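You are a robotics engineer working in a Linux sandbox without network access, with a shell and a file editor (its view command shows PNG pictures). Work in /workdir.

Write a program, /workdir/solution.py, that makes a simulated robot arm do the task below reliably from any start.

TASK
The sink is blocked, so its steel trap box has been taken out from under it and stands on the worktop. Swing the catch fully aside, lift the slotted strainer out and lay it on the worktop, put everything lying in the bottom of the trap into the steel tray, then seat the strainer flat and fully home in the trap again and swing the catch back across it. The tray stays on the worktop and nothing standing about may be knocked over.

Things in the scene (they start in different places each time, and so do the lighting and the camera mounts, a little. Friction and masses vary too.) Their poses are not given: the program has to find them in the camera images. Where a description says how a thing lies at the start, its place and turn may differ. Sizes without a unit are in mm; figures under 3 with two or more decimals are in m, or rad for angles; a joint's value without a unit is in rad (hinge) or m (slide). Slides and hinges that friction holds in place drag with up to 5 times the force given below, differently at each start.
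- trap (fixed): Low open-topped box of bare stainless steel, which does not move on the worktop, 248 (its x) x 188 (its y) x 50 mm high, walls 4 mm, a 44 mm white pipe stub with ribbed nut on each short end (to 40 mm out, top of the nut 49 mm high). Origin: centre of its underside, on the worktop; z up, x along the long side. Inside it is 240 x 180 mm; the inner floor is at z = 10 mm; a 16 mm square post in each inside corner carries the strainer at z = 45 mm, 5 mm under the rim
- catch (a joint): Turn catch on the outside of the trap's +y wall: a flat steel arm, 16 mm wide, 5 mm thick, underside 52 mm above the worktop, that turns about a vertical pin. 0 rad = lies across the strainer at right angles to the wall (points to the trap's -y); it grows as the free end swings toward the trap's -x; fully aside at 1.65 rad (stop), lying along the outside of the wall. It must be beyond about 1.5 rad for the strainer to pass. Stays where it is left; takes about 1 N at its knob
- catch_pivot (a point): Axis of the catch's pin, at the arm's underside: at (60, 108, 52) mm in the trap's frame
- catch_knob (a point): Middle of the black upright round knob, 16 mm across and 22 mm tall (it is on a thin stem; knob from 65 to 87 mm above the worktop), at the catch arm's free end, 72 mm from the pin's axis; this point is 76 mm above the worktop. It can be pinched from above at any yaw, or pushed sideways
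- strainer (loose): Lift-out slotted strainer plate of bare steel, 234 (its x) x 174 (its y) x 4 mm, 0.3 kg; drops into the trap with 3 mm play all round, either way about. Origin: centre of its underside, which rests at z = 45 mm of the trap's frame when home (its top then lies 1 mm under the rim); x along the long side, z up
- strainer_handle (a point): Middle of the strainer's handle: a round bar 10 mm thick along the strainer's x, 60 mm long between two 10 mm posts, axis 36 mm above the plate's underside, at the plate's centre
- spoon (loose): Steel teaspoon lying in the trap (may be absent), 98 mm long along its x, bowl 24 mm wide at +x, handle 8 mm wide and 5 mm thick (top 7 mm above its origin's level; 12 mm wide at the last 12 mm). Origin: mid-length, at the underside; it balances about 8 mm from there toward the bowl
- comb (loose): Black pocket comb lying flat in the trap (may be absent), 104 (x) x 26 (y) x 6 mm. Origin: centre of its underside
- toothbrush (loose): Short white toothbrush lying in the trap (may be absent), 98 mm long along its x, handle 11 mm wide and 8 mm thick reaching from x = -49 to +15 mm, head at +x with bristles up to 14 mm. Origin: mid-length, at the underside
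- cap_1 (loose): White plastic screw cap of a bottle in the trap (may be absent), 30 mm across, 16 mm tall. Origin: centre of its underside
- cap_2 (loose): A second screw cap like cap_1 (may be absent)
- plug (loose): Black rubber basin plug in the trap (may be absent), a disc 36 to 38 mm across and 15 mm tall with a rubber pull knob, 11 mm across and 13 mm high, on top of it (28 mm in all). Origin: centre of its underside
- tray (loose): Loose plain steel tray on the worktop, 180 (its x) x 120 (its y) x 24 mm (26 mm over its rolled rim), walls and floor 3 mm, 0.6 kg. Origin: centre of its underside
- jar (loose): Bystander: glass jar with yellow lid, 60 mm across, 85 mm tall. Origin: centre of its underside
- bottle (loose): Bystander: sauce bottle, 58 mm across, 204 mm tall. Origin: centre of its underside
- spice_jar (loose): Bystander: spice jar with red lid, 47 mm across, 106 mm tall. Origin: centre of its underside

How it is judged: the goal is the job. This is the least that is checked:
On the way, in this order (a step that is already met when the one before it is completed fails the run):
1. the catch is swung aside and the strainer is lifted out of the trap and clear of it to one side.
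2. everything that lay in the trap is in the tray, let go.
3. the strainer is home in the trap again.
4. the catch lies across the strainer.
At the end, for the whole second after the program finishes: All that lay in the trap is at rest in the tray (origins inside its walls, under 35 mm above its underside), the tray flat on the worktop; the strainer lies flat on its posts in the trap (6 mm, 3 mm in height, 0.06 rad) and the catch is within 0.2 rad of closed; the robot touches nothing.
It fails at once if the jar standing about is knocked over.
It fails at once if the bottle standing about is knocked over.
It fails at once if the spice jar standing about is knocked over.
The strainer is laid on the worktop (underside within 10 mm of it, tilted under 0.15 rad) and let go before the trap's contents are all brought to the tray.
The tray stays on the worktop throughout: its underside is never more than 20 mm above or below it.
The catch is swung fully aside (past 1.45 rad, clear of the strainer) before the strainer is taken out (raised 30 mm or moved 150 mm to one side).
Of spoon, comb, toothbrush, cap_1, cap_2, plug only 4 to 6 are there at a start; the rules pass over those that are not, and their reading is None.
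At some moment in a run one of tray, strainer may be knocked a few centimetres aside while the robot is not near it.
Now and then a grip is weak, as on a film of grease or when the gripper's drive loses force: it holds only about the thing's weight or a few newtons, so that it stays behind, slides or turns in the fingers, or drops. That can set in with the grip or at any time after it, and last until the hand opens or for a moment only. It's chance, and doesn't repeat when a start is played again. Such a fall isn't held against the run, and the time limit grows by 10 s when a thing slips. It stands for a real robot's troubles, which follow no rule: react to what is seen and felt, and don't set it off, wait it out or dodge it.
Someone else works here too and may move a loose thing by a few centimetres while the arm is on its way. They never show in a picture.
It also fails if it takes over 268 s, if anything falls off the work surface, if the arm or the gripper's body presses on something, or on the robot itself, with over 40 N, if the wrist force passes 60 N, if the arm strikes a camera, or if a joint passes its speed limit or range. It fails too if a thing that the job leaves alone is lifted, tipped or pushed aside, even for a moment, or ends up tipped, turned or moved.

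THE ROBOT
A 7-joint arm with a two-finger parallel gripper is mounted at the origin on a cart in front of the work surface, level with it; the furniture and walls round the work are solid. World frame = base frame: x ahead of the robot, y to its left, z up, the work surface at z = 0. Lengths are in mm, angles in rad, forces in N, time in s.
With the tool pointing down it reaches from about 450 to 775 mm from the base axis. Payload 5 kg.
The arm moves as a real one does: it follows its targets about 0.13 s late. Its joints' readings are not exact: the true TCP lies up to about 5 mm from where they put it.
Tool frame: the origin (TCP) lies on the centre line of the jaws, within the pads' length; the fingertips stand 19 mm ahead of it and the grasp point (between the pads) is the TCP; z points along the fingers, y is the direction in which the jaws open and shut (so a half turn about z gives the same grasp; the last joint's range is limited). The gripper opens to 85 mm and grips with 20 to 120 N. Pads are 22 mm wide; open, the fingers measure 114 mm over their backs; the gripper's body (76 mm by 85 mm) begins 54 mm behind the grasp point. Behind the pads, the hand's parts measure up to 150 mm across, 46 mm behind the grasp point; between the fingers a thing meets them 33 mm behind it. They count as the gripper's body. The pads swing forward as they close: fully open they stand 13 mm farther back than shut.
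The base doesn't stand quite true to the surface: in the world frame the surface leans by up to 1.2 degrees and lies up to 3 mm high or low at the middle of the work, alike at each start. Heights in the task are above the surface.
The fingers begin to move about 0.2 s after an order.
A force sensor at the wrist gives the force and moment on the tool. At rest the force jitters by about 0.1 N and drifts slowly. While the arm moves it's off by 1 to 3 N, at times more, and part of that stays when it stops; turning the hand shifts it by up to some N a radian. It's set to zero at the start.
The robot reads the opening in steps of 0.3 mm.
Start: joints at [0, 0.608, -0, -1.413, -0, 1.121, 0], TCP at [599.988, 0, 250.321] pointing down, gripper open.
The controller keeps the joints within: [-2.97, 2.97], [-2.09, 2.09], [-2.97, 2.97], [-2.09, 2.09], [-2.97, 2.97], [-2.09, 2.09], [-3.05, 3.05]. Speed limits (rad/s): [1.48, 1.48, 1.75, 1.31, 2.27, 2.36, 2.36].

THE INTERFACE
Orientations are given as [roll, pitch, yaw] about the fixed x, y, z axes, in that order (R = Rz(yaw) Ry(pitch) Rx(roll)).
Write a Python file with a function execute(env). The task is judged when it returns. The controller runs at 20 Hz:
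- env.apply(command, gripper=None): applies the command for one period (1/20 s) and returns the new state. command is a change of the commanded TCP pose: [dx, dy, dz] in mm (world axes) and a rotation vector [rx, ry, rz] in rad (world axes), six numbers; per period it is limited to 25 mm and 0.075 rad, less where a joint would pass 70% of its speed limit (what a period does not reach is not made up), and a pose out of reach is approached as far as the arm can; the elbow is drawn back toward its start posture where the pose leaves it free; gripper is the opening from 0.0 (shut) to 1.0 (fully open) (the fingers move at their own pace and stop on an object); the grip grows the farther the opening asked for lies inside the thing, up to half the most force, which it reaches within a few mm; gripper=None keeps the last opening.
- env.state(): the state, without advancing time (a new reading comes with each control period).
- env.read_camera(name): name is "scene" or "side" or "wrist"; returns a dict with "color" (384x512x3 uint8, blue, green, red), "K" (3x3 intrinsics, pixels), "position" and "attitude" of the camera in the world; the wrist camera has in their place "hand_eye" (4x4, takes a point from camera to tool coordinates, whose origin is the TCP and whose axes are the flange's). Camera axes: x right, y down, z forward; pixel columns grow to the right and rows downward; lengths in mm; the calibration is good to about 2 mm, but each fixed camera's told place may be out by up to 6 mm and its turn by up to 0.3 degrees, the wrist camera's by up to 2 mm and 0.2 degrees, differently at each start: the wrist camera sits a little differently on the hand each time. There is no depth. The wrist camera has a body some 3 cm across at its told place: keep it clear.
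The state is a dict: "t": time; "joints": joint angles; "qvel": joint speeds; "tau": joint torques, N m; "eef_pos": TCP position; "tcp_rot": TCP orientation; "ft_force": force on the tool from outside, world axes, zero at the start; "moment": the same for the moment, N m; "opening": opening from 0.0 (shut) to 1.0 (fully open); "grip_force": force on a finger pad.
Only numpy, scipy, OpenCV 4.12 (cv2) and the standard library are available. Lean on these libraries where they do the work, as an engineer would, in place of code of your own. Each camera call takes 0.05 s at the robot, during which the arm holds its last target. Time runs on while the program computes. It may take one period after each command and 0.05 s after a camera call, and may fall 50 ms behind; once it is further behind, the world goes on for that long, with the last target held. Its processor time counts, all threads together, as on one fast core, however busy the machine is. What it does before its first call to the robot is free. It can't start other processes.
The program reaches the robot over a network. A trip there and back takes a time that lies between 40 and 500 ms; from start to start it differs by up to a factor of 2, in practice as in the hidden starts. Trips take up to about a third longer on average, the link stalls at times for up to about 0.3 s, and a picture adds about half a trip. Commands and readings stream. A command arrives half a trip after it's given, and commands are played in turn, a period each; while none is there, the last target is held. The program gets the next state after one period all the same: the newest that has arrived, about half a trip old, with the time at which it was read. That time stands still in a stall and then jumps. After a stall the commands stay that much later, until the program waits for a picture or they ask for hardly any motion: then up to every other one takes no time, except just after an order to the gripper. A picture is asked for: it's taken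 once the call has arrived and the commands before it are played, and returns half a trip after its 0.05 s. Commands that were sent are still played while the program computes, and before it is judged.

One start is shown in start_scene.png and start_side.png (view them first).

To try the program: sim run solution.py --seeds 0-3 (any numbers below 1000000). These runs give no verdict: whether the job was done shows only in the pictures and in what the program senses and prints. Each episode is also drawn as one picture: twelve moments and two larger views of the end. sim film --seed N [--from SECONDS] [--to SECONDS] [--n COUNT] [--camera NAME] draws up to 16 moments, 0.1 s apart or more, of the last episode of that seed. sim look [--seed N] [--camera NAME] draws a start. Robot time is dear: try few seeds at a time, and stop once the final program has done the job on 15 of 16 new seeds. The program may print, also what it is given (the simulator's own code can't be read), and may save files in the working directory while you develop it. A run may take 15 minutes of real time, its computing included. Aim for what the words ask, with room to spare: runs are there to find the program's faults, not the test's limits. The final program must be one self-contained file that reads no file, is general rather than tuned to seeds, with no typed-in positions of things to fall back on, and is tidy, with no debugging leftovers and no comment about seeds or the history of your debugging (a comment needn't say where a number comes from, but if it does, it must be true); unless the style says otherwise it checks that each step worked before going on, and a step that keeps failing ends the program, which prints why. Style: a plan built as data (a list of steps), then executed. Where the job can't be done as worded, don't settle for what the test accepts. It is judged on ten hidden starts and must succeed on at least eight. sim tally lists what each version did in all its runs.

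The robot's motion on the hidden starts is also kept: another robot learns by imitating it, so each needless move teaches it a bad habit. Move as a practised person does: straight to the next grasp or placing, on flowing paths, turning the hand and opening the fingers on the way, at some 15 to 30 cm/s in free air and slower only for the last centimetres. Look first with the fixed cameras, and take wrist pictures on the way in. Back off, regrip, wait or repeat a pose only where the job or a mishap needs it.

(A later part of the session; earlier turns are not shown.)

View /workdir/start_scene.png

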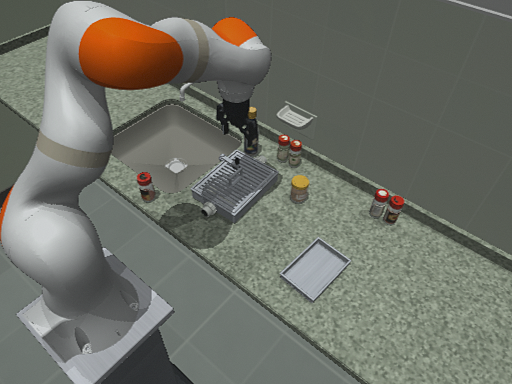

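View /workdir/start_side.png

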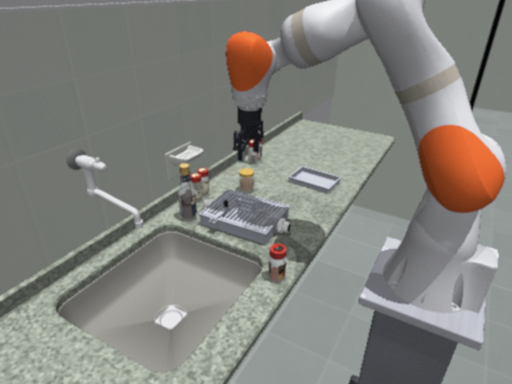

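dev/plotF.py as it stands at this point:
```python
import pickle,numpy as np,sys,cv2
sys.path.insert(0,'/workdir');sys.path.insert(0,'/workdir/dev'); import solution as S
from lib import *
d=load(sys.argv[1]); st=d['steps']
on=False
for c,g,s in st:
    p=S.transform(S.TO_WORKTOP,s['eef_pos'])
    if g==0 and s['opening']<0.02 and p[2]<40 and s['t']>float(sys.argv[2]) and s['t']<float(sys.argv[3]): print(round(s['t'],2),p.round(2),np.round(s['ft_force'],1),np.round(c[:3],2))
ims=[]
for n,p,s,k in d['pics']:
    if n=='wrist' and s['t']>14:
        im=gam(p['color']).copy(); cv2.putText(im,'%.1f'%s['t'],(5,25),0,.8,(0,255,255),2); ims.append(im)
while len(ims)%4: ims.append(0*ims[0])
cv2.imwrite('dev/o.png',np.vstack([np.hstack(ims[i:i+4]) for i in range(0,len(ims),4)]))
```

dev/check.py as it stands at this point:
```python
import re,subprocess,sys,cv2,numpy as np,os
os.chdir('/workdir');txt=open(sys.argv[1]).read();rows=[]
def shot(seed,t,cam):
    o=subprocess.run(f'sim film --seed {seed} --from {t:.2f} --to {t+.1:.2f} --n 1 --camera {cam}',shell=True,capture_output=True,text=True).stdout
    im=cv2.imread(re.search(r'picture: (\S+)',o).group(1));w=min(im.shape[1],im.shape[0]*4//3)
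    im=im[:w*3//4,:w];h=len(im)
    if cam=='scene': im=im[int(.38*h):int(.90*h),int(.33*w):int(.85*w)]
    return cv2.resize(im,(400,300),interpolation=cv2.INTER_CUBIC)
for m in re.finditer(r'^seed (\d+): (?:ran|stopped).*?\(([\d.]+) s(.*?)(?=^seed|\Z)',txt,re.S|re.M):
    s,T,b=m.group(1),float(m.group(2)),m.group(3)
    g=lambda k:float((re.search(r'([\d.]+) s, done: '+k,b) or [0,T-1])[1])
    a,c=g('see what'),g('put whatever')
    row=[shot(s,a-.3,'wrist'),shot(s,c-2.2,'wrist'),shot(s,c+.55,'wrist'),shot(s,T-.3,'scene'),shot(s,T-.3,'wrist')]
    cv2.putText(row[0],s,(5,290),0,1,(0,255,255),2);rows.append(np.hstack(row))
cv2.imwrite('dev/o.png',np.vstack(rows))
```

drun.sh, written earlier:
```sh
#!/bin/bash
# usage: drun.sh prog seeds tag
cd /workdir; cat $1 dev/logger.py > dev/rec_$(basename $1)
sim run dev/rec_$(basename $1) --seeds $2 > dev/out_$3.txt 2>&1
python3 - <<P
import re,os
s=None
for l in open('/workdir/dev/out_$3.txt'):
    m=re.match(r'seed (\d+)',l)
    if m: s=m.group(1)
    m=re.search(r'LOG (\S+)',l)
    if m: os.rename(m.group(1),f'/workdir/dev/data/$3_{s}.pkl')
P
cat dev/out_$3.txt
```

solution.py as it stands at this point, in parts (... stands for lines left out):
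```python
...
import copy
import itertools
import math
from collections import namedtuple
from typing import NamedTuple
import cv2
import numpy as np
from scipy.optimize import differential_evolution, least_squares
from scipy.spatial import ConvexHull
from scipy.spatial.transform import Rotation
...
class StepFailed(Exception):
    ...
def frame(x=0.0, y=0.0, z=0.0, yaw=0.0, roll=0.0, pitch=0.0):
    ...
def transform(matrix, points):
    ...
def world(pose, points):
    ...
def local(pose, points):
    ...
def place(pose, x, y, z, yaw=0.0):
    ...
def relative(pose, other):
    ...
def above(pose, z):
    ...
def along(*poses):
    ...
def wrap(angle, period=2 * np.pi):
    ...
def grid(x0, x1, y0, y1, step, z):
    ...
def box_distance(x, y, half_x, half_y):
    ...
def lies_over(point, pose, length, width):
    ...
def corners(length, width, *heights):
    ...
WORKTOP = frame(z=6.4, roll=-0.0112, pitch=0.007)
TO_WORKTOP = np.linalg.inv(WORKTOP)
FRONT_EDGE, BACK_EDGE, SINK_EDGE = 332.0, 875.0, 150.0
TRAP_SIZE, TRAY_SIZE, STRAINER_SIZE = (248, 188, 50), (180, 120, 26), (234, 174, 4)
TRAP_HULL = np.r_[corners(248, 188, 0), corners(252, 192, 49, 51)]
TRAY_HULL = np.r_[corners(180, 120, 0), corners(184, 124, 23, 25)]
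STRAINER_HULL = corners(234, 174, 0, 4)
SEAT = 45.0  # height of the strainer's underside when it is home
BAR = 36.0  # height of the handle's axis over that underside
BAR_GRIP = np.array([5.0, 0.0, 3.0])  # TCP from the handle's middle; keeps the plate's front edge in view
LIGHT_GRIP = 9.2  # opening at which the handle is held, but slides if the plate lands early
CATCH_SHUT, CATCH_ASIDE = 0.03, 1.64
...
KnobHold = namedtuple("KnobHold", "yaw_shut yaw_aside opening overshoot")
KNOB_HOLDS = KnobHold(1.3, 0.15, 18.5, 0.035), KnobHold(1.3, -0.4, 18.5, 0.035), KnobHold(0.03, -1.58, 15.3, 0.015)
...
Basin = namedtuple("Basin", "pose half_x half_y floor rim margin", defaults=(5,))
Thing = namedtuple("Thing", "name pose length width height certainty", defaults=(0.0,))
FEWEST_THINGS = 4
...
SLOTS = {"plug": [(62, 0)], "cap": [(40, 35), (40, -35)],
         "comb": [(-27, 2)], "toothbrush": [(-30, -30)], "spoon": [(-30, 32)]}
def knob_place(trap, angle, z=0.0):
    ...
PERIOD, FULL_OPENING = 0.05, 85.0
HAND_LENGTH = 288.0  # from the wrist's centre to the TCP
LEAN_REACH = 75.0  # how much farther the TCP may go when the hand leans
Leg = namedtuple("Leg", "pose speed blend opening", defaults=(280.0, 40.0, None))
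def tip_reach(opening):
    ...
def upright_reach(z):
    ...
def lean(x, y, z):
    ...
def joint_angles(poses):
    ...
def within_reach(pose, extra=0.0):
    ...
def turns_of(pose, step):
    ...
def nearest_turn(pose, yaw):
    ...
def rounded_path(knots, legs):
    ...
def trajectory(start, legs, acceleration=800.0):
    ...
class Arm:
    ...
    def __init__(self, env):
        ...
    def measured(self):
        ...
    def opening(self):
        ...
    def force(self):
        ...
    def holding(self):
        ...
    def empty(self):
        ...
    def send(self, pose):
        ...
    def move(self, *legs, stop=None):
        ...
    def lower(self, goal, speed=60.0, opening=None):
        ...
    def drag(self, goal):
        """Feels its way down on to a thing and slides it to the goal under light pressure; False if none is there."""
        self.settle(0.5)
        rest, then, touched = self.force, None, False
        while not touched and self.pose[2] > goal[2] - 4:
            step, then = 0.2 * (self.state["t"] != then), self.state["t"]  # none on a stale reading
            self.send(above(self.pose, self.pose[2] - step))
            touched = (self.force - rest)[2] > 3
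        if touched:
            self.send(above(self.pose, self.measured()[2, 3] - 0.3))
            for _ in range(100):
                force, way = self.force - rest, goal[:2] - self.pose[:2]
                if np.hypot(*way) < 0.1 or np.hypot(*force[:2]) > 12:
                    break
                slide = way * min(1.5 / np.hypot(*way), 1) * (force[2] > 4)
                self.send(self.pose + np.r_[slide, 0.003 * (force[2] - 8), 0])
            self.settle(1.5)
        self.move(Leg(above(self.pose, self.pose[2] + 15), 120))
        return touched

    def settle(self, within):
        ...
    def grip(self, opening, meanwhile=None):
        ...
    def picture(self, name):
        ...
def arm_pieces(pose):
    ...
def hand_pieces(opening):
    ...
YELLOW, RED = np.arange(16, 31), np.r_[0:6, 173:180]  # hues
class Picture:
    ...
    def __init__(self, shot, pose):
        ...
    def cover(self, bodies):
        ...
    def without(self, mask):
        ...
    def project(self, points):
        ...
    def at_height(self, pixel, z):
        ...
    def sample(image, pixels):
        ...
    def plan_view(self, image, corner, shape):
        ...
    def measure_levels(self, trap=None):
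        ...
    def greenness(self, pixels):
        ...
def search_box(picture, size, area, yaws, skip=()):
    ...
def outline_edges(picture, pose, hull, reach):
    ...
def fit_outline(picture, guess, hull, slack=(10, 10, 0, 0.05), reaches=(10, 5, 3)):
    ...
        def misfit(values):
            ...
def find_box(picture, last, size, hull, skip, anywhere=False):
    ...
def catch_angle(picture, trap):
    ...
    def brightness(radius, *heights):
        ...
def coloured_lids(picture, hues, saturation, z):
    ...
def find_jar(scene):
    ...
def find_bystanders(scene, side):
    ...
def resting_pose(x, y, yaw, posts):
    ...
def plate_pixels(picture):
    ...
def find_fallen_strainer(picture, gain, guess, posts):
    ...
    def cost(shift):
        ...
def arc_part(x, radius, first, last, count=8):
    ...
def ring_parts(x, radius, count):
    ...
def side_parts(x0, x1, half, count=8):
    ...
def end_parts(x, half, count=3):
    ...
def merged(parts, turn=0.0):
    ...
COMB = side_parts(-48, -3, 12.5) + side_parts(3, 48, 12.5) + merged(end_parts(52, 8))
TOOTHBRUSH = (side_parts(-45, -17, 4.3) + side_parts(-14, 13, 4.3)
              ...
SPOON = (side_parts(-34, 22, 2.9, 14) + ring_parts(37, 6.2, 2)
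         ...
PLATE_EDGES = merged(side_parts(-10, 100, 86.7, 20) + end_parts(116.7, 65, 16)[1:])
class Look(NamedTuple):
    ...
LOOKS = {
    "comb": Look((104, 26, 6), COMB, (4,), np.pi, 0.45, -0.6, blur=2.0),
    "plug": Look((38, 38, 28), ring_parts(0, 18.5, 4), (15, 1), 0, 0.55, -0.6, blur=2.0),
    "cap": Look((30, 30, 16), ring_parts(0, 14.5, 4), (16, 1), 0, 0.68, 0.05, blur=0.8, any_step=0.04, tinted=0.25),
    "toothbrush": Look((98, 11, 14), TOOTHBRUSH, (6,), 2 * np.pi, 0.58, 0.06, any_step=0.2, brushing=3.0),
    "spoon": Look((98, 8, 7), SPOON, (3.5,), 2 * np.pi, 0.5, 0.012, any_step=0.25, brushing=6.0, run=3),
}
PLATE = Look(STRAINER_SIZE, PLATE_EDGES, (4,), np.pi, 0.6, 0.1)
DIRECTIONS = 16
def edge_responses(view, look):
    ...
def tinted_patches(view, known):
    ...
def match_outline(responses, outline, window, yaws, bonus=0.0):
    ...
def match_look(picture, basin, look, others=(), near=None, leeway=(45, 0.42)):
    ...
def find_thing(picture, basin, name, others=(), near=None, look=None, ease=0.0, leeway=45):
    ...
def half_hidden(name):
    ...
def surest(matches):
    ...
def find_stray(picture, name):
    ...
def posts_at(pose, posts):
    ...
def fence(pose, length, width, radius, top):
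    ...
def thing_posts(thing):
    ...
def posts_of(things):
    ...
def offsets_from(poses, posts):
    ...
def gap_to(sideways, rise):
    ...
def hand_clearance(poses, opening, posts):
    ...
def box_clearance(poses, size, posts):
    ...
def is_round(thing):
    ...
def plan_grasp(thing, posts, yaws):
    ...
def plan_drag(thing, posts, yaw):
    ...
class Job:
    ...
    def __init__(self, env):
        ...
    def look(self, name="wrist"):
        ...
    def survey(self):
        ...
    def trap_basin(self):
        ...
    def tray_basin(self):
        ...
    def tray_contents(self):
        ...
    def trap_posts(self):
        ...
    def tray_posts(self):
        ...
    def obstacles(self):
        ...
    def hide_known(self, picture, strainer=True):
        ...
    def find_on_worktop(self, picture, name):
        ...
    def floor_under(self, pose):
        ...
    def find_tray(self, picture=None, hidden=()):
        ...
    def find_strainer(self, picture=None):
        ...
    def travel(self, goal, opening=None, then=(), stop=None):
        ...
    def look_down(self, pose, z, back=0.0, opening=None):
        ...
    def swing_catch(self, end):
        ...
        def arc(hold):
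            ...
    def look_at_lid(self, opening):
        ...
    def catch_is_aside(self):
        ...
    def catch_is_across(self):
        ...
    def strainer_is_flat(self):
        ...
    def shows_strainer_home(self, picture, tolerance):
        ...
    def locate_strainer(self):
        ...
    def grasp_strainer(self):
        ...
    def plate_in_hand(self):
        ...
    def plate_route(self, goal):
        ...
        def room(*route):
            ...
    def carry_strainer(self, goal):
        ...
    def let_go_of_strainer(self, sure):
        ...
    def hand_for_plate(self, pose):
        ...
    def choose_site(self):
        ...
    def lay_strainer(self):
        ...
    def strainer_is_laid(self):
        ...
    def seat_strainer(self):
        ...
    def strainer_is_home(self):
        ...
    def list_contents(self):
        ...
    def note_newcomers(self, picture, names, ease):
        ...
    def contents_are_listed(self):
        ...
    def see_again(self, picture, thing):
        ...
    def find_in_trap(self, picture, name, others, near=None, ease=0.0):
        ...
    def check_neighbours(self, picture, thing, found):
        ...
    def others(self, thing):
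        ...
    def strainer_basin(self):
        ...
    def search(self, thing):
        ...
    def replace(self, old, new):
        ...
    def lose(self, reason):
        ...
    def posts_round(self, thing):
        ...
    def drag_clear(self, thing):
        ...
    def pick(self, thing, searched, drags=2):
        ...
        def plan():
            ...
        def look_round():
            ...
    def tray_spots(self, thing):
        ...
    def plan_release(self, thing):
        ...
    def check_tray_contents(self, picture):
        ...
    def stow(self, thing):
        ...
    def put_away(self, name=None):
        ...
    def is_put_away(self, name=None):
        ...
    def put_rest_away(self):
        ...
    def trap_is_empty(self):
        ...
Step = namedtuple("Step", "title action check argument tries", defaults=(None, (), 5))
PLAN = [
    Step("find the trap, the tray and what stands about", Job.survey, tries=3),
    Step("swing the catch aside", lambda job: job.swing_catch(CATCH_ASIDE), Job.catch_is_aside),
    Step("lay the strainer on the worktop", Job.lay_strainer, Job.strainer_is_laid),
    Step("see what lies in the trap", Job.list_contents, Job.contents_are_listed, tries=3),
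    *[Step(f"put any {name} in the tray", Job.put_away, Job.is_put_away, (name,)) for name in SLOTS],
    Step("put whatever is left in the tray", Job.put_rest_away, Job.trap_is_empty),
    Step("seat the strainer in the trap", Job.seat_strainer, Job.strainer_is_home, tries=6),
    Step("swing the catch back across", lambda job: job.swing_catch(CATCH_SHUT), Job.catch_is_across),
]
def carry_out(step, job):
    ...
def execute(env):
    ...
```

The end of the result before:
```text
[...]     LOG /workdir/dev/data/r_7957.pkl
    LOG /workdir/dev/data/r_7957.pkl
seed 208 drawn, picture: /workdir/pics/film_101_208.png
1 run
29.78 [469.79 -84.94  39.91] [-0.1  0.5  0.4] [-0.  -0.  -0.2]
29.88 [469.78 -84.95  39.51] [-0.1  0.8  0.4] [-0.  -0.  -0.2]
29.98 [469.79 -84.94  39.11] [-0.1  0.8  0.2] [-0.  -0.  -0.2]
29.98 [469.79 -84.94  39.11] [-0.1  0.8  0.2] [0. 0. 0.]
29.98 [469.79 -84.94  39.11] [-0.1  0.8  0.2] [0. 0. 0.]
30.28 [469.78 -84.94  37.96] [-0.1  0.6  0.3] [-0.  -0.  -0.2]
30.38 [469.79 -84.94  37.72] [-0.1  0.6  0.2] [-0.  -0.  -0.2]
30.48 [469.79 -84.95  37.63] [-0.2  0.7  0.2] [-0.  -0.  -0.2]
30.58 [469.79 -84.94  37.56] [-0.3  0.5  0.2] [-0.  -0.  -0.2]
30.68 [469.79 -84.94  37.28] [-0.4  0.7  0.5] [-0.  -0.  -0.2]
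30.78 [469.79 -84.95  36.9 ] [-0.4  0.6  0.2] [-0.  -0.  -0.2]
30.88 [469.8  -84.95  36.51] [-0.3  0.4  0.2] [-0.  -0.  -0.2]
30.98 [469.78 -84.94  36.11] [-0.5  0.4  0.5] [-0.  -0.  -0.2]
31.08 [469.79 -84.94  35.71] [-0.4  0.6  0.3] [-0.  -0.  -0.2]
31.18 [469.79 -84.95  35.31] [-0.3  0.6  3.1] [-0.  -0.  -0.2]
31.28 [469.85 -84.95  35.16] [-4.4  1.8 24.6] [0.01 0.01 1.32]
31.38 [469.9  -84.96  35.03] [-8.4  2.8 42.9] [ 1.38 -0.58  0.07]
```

```bash
cd /workdir; python3 - <<'E'
s=open('dev/patch3.py').read()
a=s.index("        self.settle(0.5)"); b=s.index("        self.move(Leg(above(self.pose, self.pose[2] + 15), 120))")
s=s[:a]+'''        self.settle(0.5)
        rest, touched = self.force, False
        for _ in range(400):
            force, way, height = self.force - rest, goal[:2] - self.pose[:2], self.measured()[2, 3]
            if np.hypot(*way) < 0.1 or np.hypot(*force[:2]) > 12 or height < goal[2] - 3.5:
                break
            touched = touched or force[2] > 3
            slide = way * min(1.5 / np.hypot(*way), 1) * (force[2] > 4)
            # The target stays close under the measured height, which bounds the force however late the link is.
            z = max(self.pose[2] + (0.002 * (force[2] - 8) if touched else -0.3), height - 0.6)
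            self.send(np.r_[self.pose[:2] + slide, z, self.pose[3]])
        self.settle(1.5)
'''+s[b:]
open('dev/patch3.py','w').write(s)
E
python3 dev/patch3.py; awk 'length>120' solution.py
(cat solution.py; echo "WHICH='comb'"; cat dev/t_nb.py) > dev/tw.py; dev/drun.sh dev/tw.py 208 s; python3 dev/plotF.py s_208 29 38 | tail -70 | awk 'NR%2'
```

```text
seed 208: ran (49.12 s, 0.74 s of it while the program computed)
  peaks (forces smoothed over 0.04 s; joint_speed as a share of its limit): {'wrist_N': 23.25, 'joint_speed': 0.56}; upsets: ['tray knocked at 27.2 s']
  printed:
    0.4 s, done: find the trap, the tray and what stands about
    5.4 s, done: swing the catch aside
    10.8 s, done: lay the strainer on the worktop
    14.1 s, done: see what lies in the trap
    [('cap', array([ 2., 54., 10.,  0.])), ('plug', array([-64.,  53.,  10.,   0.])), ('comb', array([ 66.  , -32.  ,  10.  ,   1.68])), ('cap', array([68., 55., 10.,  0.])), ('spoon', array([-75. , -33. ,  10. ,   1.4]))]
    drag comb True
    24.1 s, done: mess
    LOG /workdir/dev/data/r_8010.pkl
    40.6 s, done: put any comb in the tray
    40.6 s, done: put any toothbrush in the tray
    47.8 s, done: put any spoon in the tray
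    LOG /workdir/dev/data/r_8010.pkl
seed 208 drawn, picture: /workdir/pics/film_102_208.png
1 run
31.82 [469.8  -84.93  39.97] [-0.3  0.8  0.2] [-0.   -0.   -0.06]
31.92 [469.8  -84.92  39.83] [-0.4  0.7  0.4] [-0.   -0.   -0.07]
32.02 [469.8  -84.92  39.67] [-0.4  0.9  0.2] [-0.   -0.   -0.08]
32.12 [469.79 -84.93  39.53] [-0.3  0.6  0.1] [-0.   -0.   -0.07]
32.22 [469.79 -84.93  39.42] [-0.5  0.6  0.3] [-0.   -0.   -0.06]
32.32 [469.8  -84.93  39.29] [-0.2  0.7  0.1] [-0.   -0.   -0.06]
32.42 [469.8  -84.92  39.12] [-0.7  0.7  0.5] [-0.   -0.   -0.07]
32.52 [469.79 -84.92  38.91] [-0.5  0.7  0.3] [-0.   -0.   -0.11]
32.62 [469.79 -84.93  38.71] [-0.1  1.   0.4] [-0.  -0.  -0.1]
32.72 [469.79 -84.93  38.45] [-0.2  0.6  0.6] [-0.   -0.   -0.12]
32.82 [469.79 -84.92  38.21] [0.1 0.8 0.5] [-0.   -0.   -0.13]
32.92 [469.79 -84.92  37.97] [0.2 0.6 0.4] [-0.   -0.   -0.12]
33.02 [469.79 -84.92  37.72] [0.2 0.6 0.6] [-0.   -0.   -0.12]
33.12 [469.79 -84.93  37.47] [-0.1  0.6  0.7] [-0.   -0.   -0.12]
33.22 [469.79 -84.93  37.23] [-0.   0.3  0.3] [-0.   -0.   -0.12]
33.32 [469.79 -84.93  36.99] [-0.1  0.3  0.4] [-0.   -0.   -0.12]
33.42 [469.79 -84.93  36.74] [-0.1  0.3  0.2] [-0.   -0.   -0.12]
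33.52 [469.8  -84.93  36.5 ] [-0.1  0.5  0.3] [-0.   -0.   -0.12]
33.62 [469.79 -84.92  36.25] [-0.   0.3  0.4] [-0.   -0.   -0.12]
33.72 [469.79 -84.93  36.01] [-0.   0.5  0.4] [-0.  -0.  -0.1]
33.82 [469.79 -84.94  35.77] [-0.4  0.4  0.2] [-0.   -0.   -0.12]
33.92 [469.8  -84.92  35.52] [-0.3  0.2  0. ] [-0.   -0.   -0.11]
34.02 [469.8  -84.92  35.3 ] [-1.4  0.6  7.2] [-0.   -0.   -0.12]
34.12 [469.83 -84.93  35.23] [-3.5  1.  18.1] [ 1.38 -0.58  0.  ]
34.15 [469.88 -84.95  35.2 ] [-4.4  1.7 21.6] [ 1.38 -0.58  0.02]
34.32 [472.88 -86.1   35.2 ] [-3.9  2.3 22.9] [ 1.38 -0.58  0.03]
34.42 [475.12 -87.03  35.21] [-3.6  2.9 21.4] [ 1.38 -0.58  0.02]
34.52 [477.75 -88.14  35.22] [-3.2  2.  18.5] [ 1.38 -0.58  0.02]
34.62 [480.47 -89.29  35.24] [-2.5  2.3 16.7] [ 1.38 -0.58  0.02]
34.72 [483.22 -90.45  35.25] [-2.4  2.4 14.5] [ 0.46 -0.19  0.01]
34.82 [485.95 -91.6   35.27] [-2.3  1.6 12.5] [0. 0. 0.]
34.92 [487.72 -92.35  35.27] [-2.3  1.2 11.6] [0.01 0.01 0.85]
35.02 [488.2  -92.56  35.29] [-2.   1.5  9.7] [0.03 0.05 4.16]
35.12 [488.16 -92.6   36.45] [-0.2  0.8 -1. ] [0.02 0.03 2.49]
```

```bash
cd /workdir; md5sum solution.py; python3 -m pyflakes solution.py 2>&1 | head; F='done: (put|find|see|swing the catch as|lay|seat)|printed|drawn'; sim run solution.py --seeds 212-215 > dev/x1.txt 2>&1; grep -vE "$F" dev/x1.txt; python3 dev/check.py dev/x1.txt
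```

View /workdir/dev/o.png

```text
d2b5ae70018991537f1352e1042ef310  solution.py
seed 212: ran (52.81 s, 0.99 s of it while the program computed)
  peaks (forces smoothed over 0.04 s; joint_speed as a share of its limit): {'wrist_N': 19.25, 'joint_speed': 0.57}
    51.5 s, done: swing the catch back across
seed 213: ran (56.43 s, 0.79 s of it while the program computed)
  peaks (forces smoothed over 0.04 s; joint_speed as a share of its limit): {'wrist_N': 15.06, 'joint_speed': 0.55}
    30.2 s, put any toothbrush in the tray: the toothbrush stayed behind
    55.1 s, done: swing the catch back across
seed 214: ran (61.27 s, 0.44 s of it while the program computed)
  peaks (forces smoothed over 0.04 s; joint_speed as a share of its limit): {'wrist_N': 14.28, 'joint_speed': 0.56}; upsets: ['strainer knocked at 19.0 s']
    59.9 s, done: swing the catch back across
seed 215: ran (78.75 s, 2.06 s of it while the program computed)
  peaks (forces smoothed over 0.04 s; joint_speed as a share of its limit): {'wrist_N': 21.0, 'joint_speed': 0.57}; upsets: ['tray was moved 25 mm at 7.4 s', 'tray knocked at 48.1 s']
    35.1 s, put any toothbrush in the tray: the toothbrush stayed behind
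    49.5 s, seat the strainer in the trap: the strainer did not come along in the fingers
    62.6 s, seat the strainer in the trap: the strainer sat crooked in the fingers and was laid down for a new grip
    77.4 s, done: swing the catch back across
4 run
```

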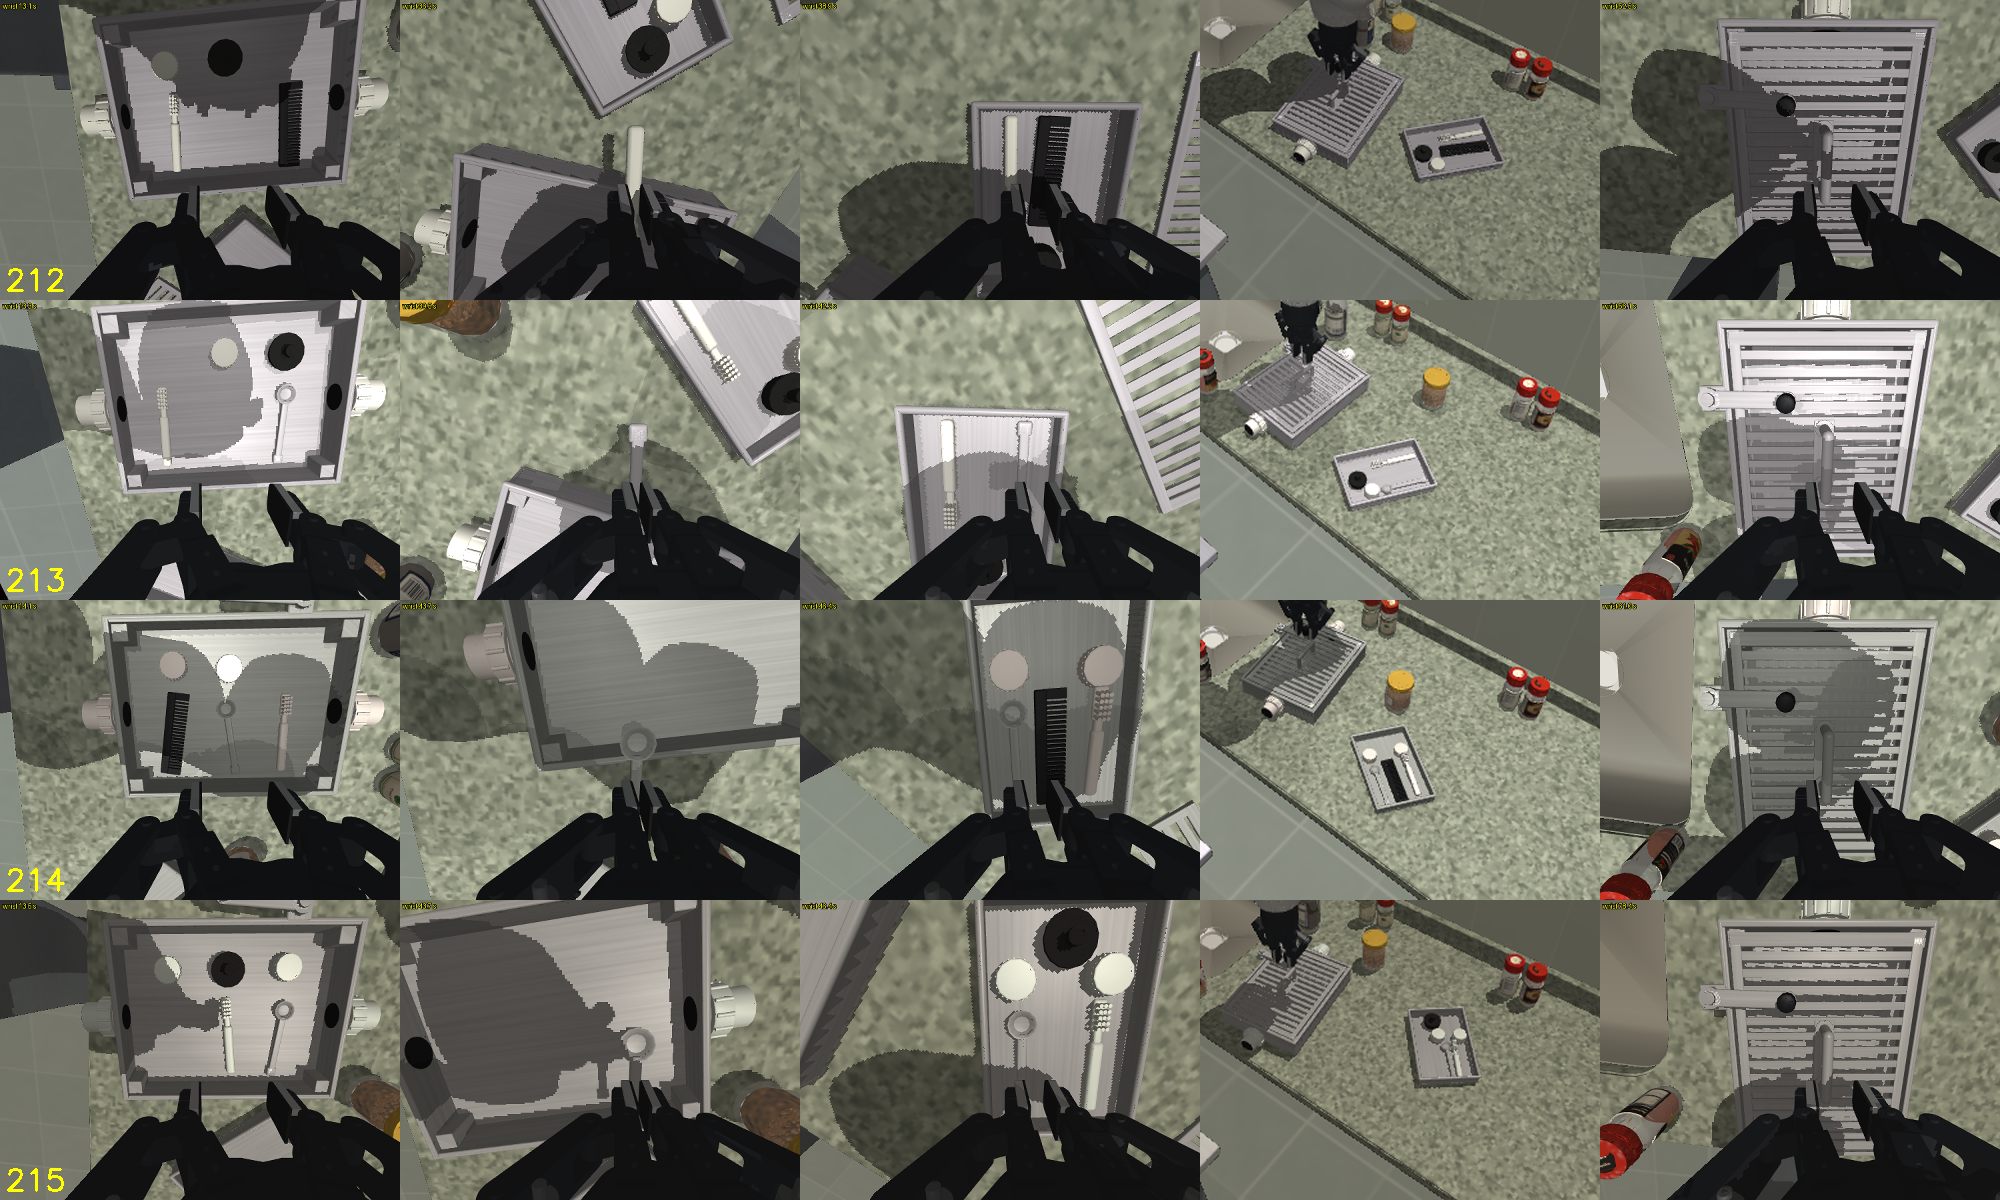

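```bash
cd /workdir; python3 - <<'E'
import subprocess,re,cv2,numpy as np
def film(seed,a,b,n,cam):
    o=subprocess.run(f'sim film --seed {seed} --from {a} --to {b} --n {n} --camera {cam}',shell=True,capture_output=True,text=True).stdout
    return cv2.imread(re.search(r'picture: (\S+)',o).group(1))
g=lambda im:(255*(im/255.)**.6).astype('u1')
L=[film(213,29.6,30.3,8,'wrist'),film(215,34.5,35.2,8,'wrist'),film(209,46.0,46.7,8,'wrist'),film(210,37.7,38.4,8,'wrist')]
cv2.imwrite('dev/o.png',g(np.vstack(L)))
cv2.imwrite('dev/o2.png',np.vstack([film(215,47.5,50.5,8,'scene'),film(215,47.5,63,16,'wrist')]))
E
```

View /workdir/dev/o.png

View /workdir/dev/o2.png

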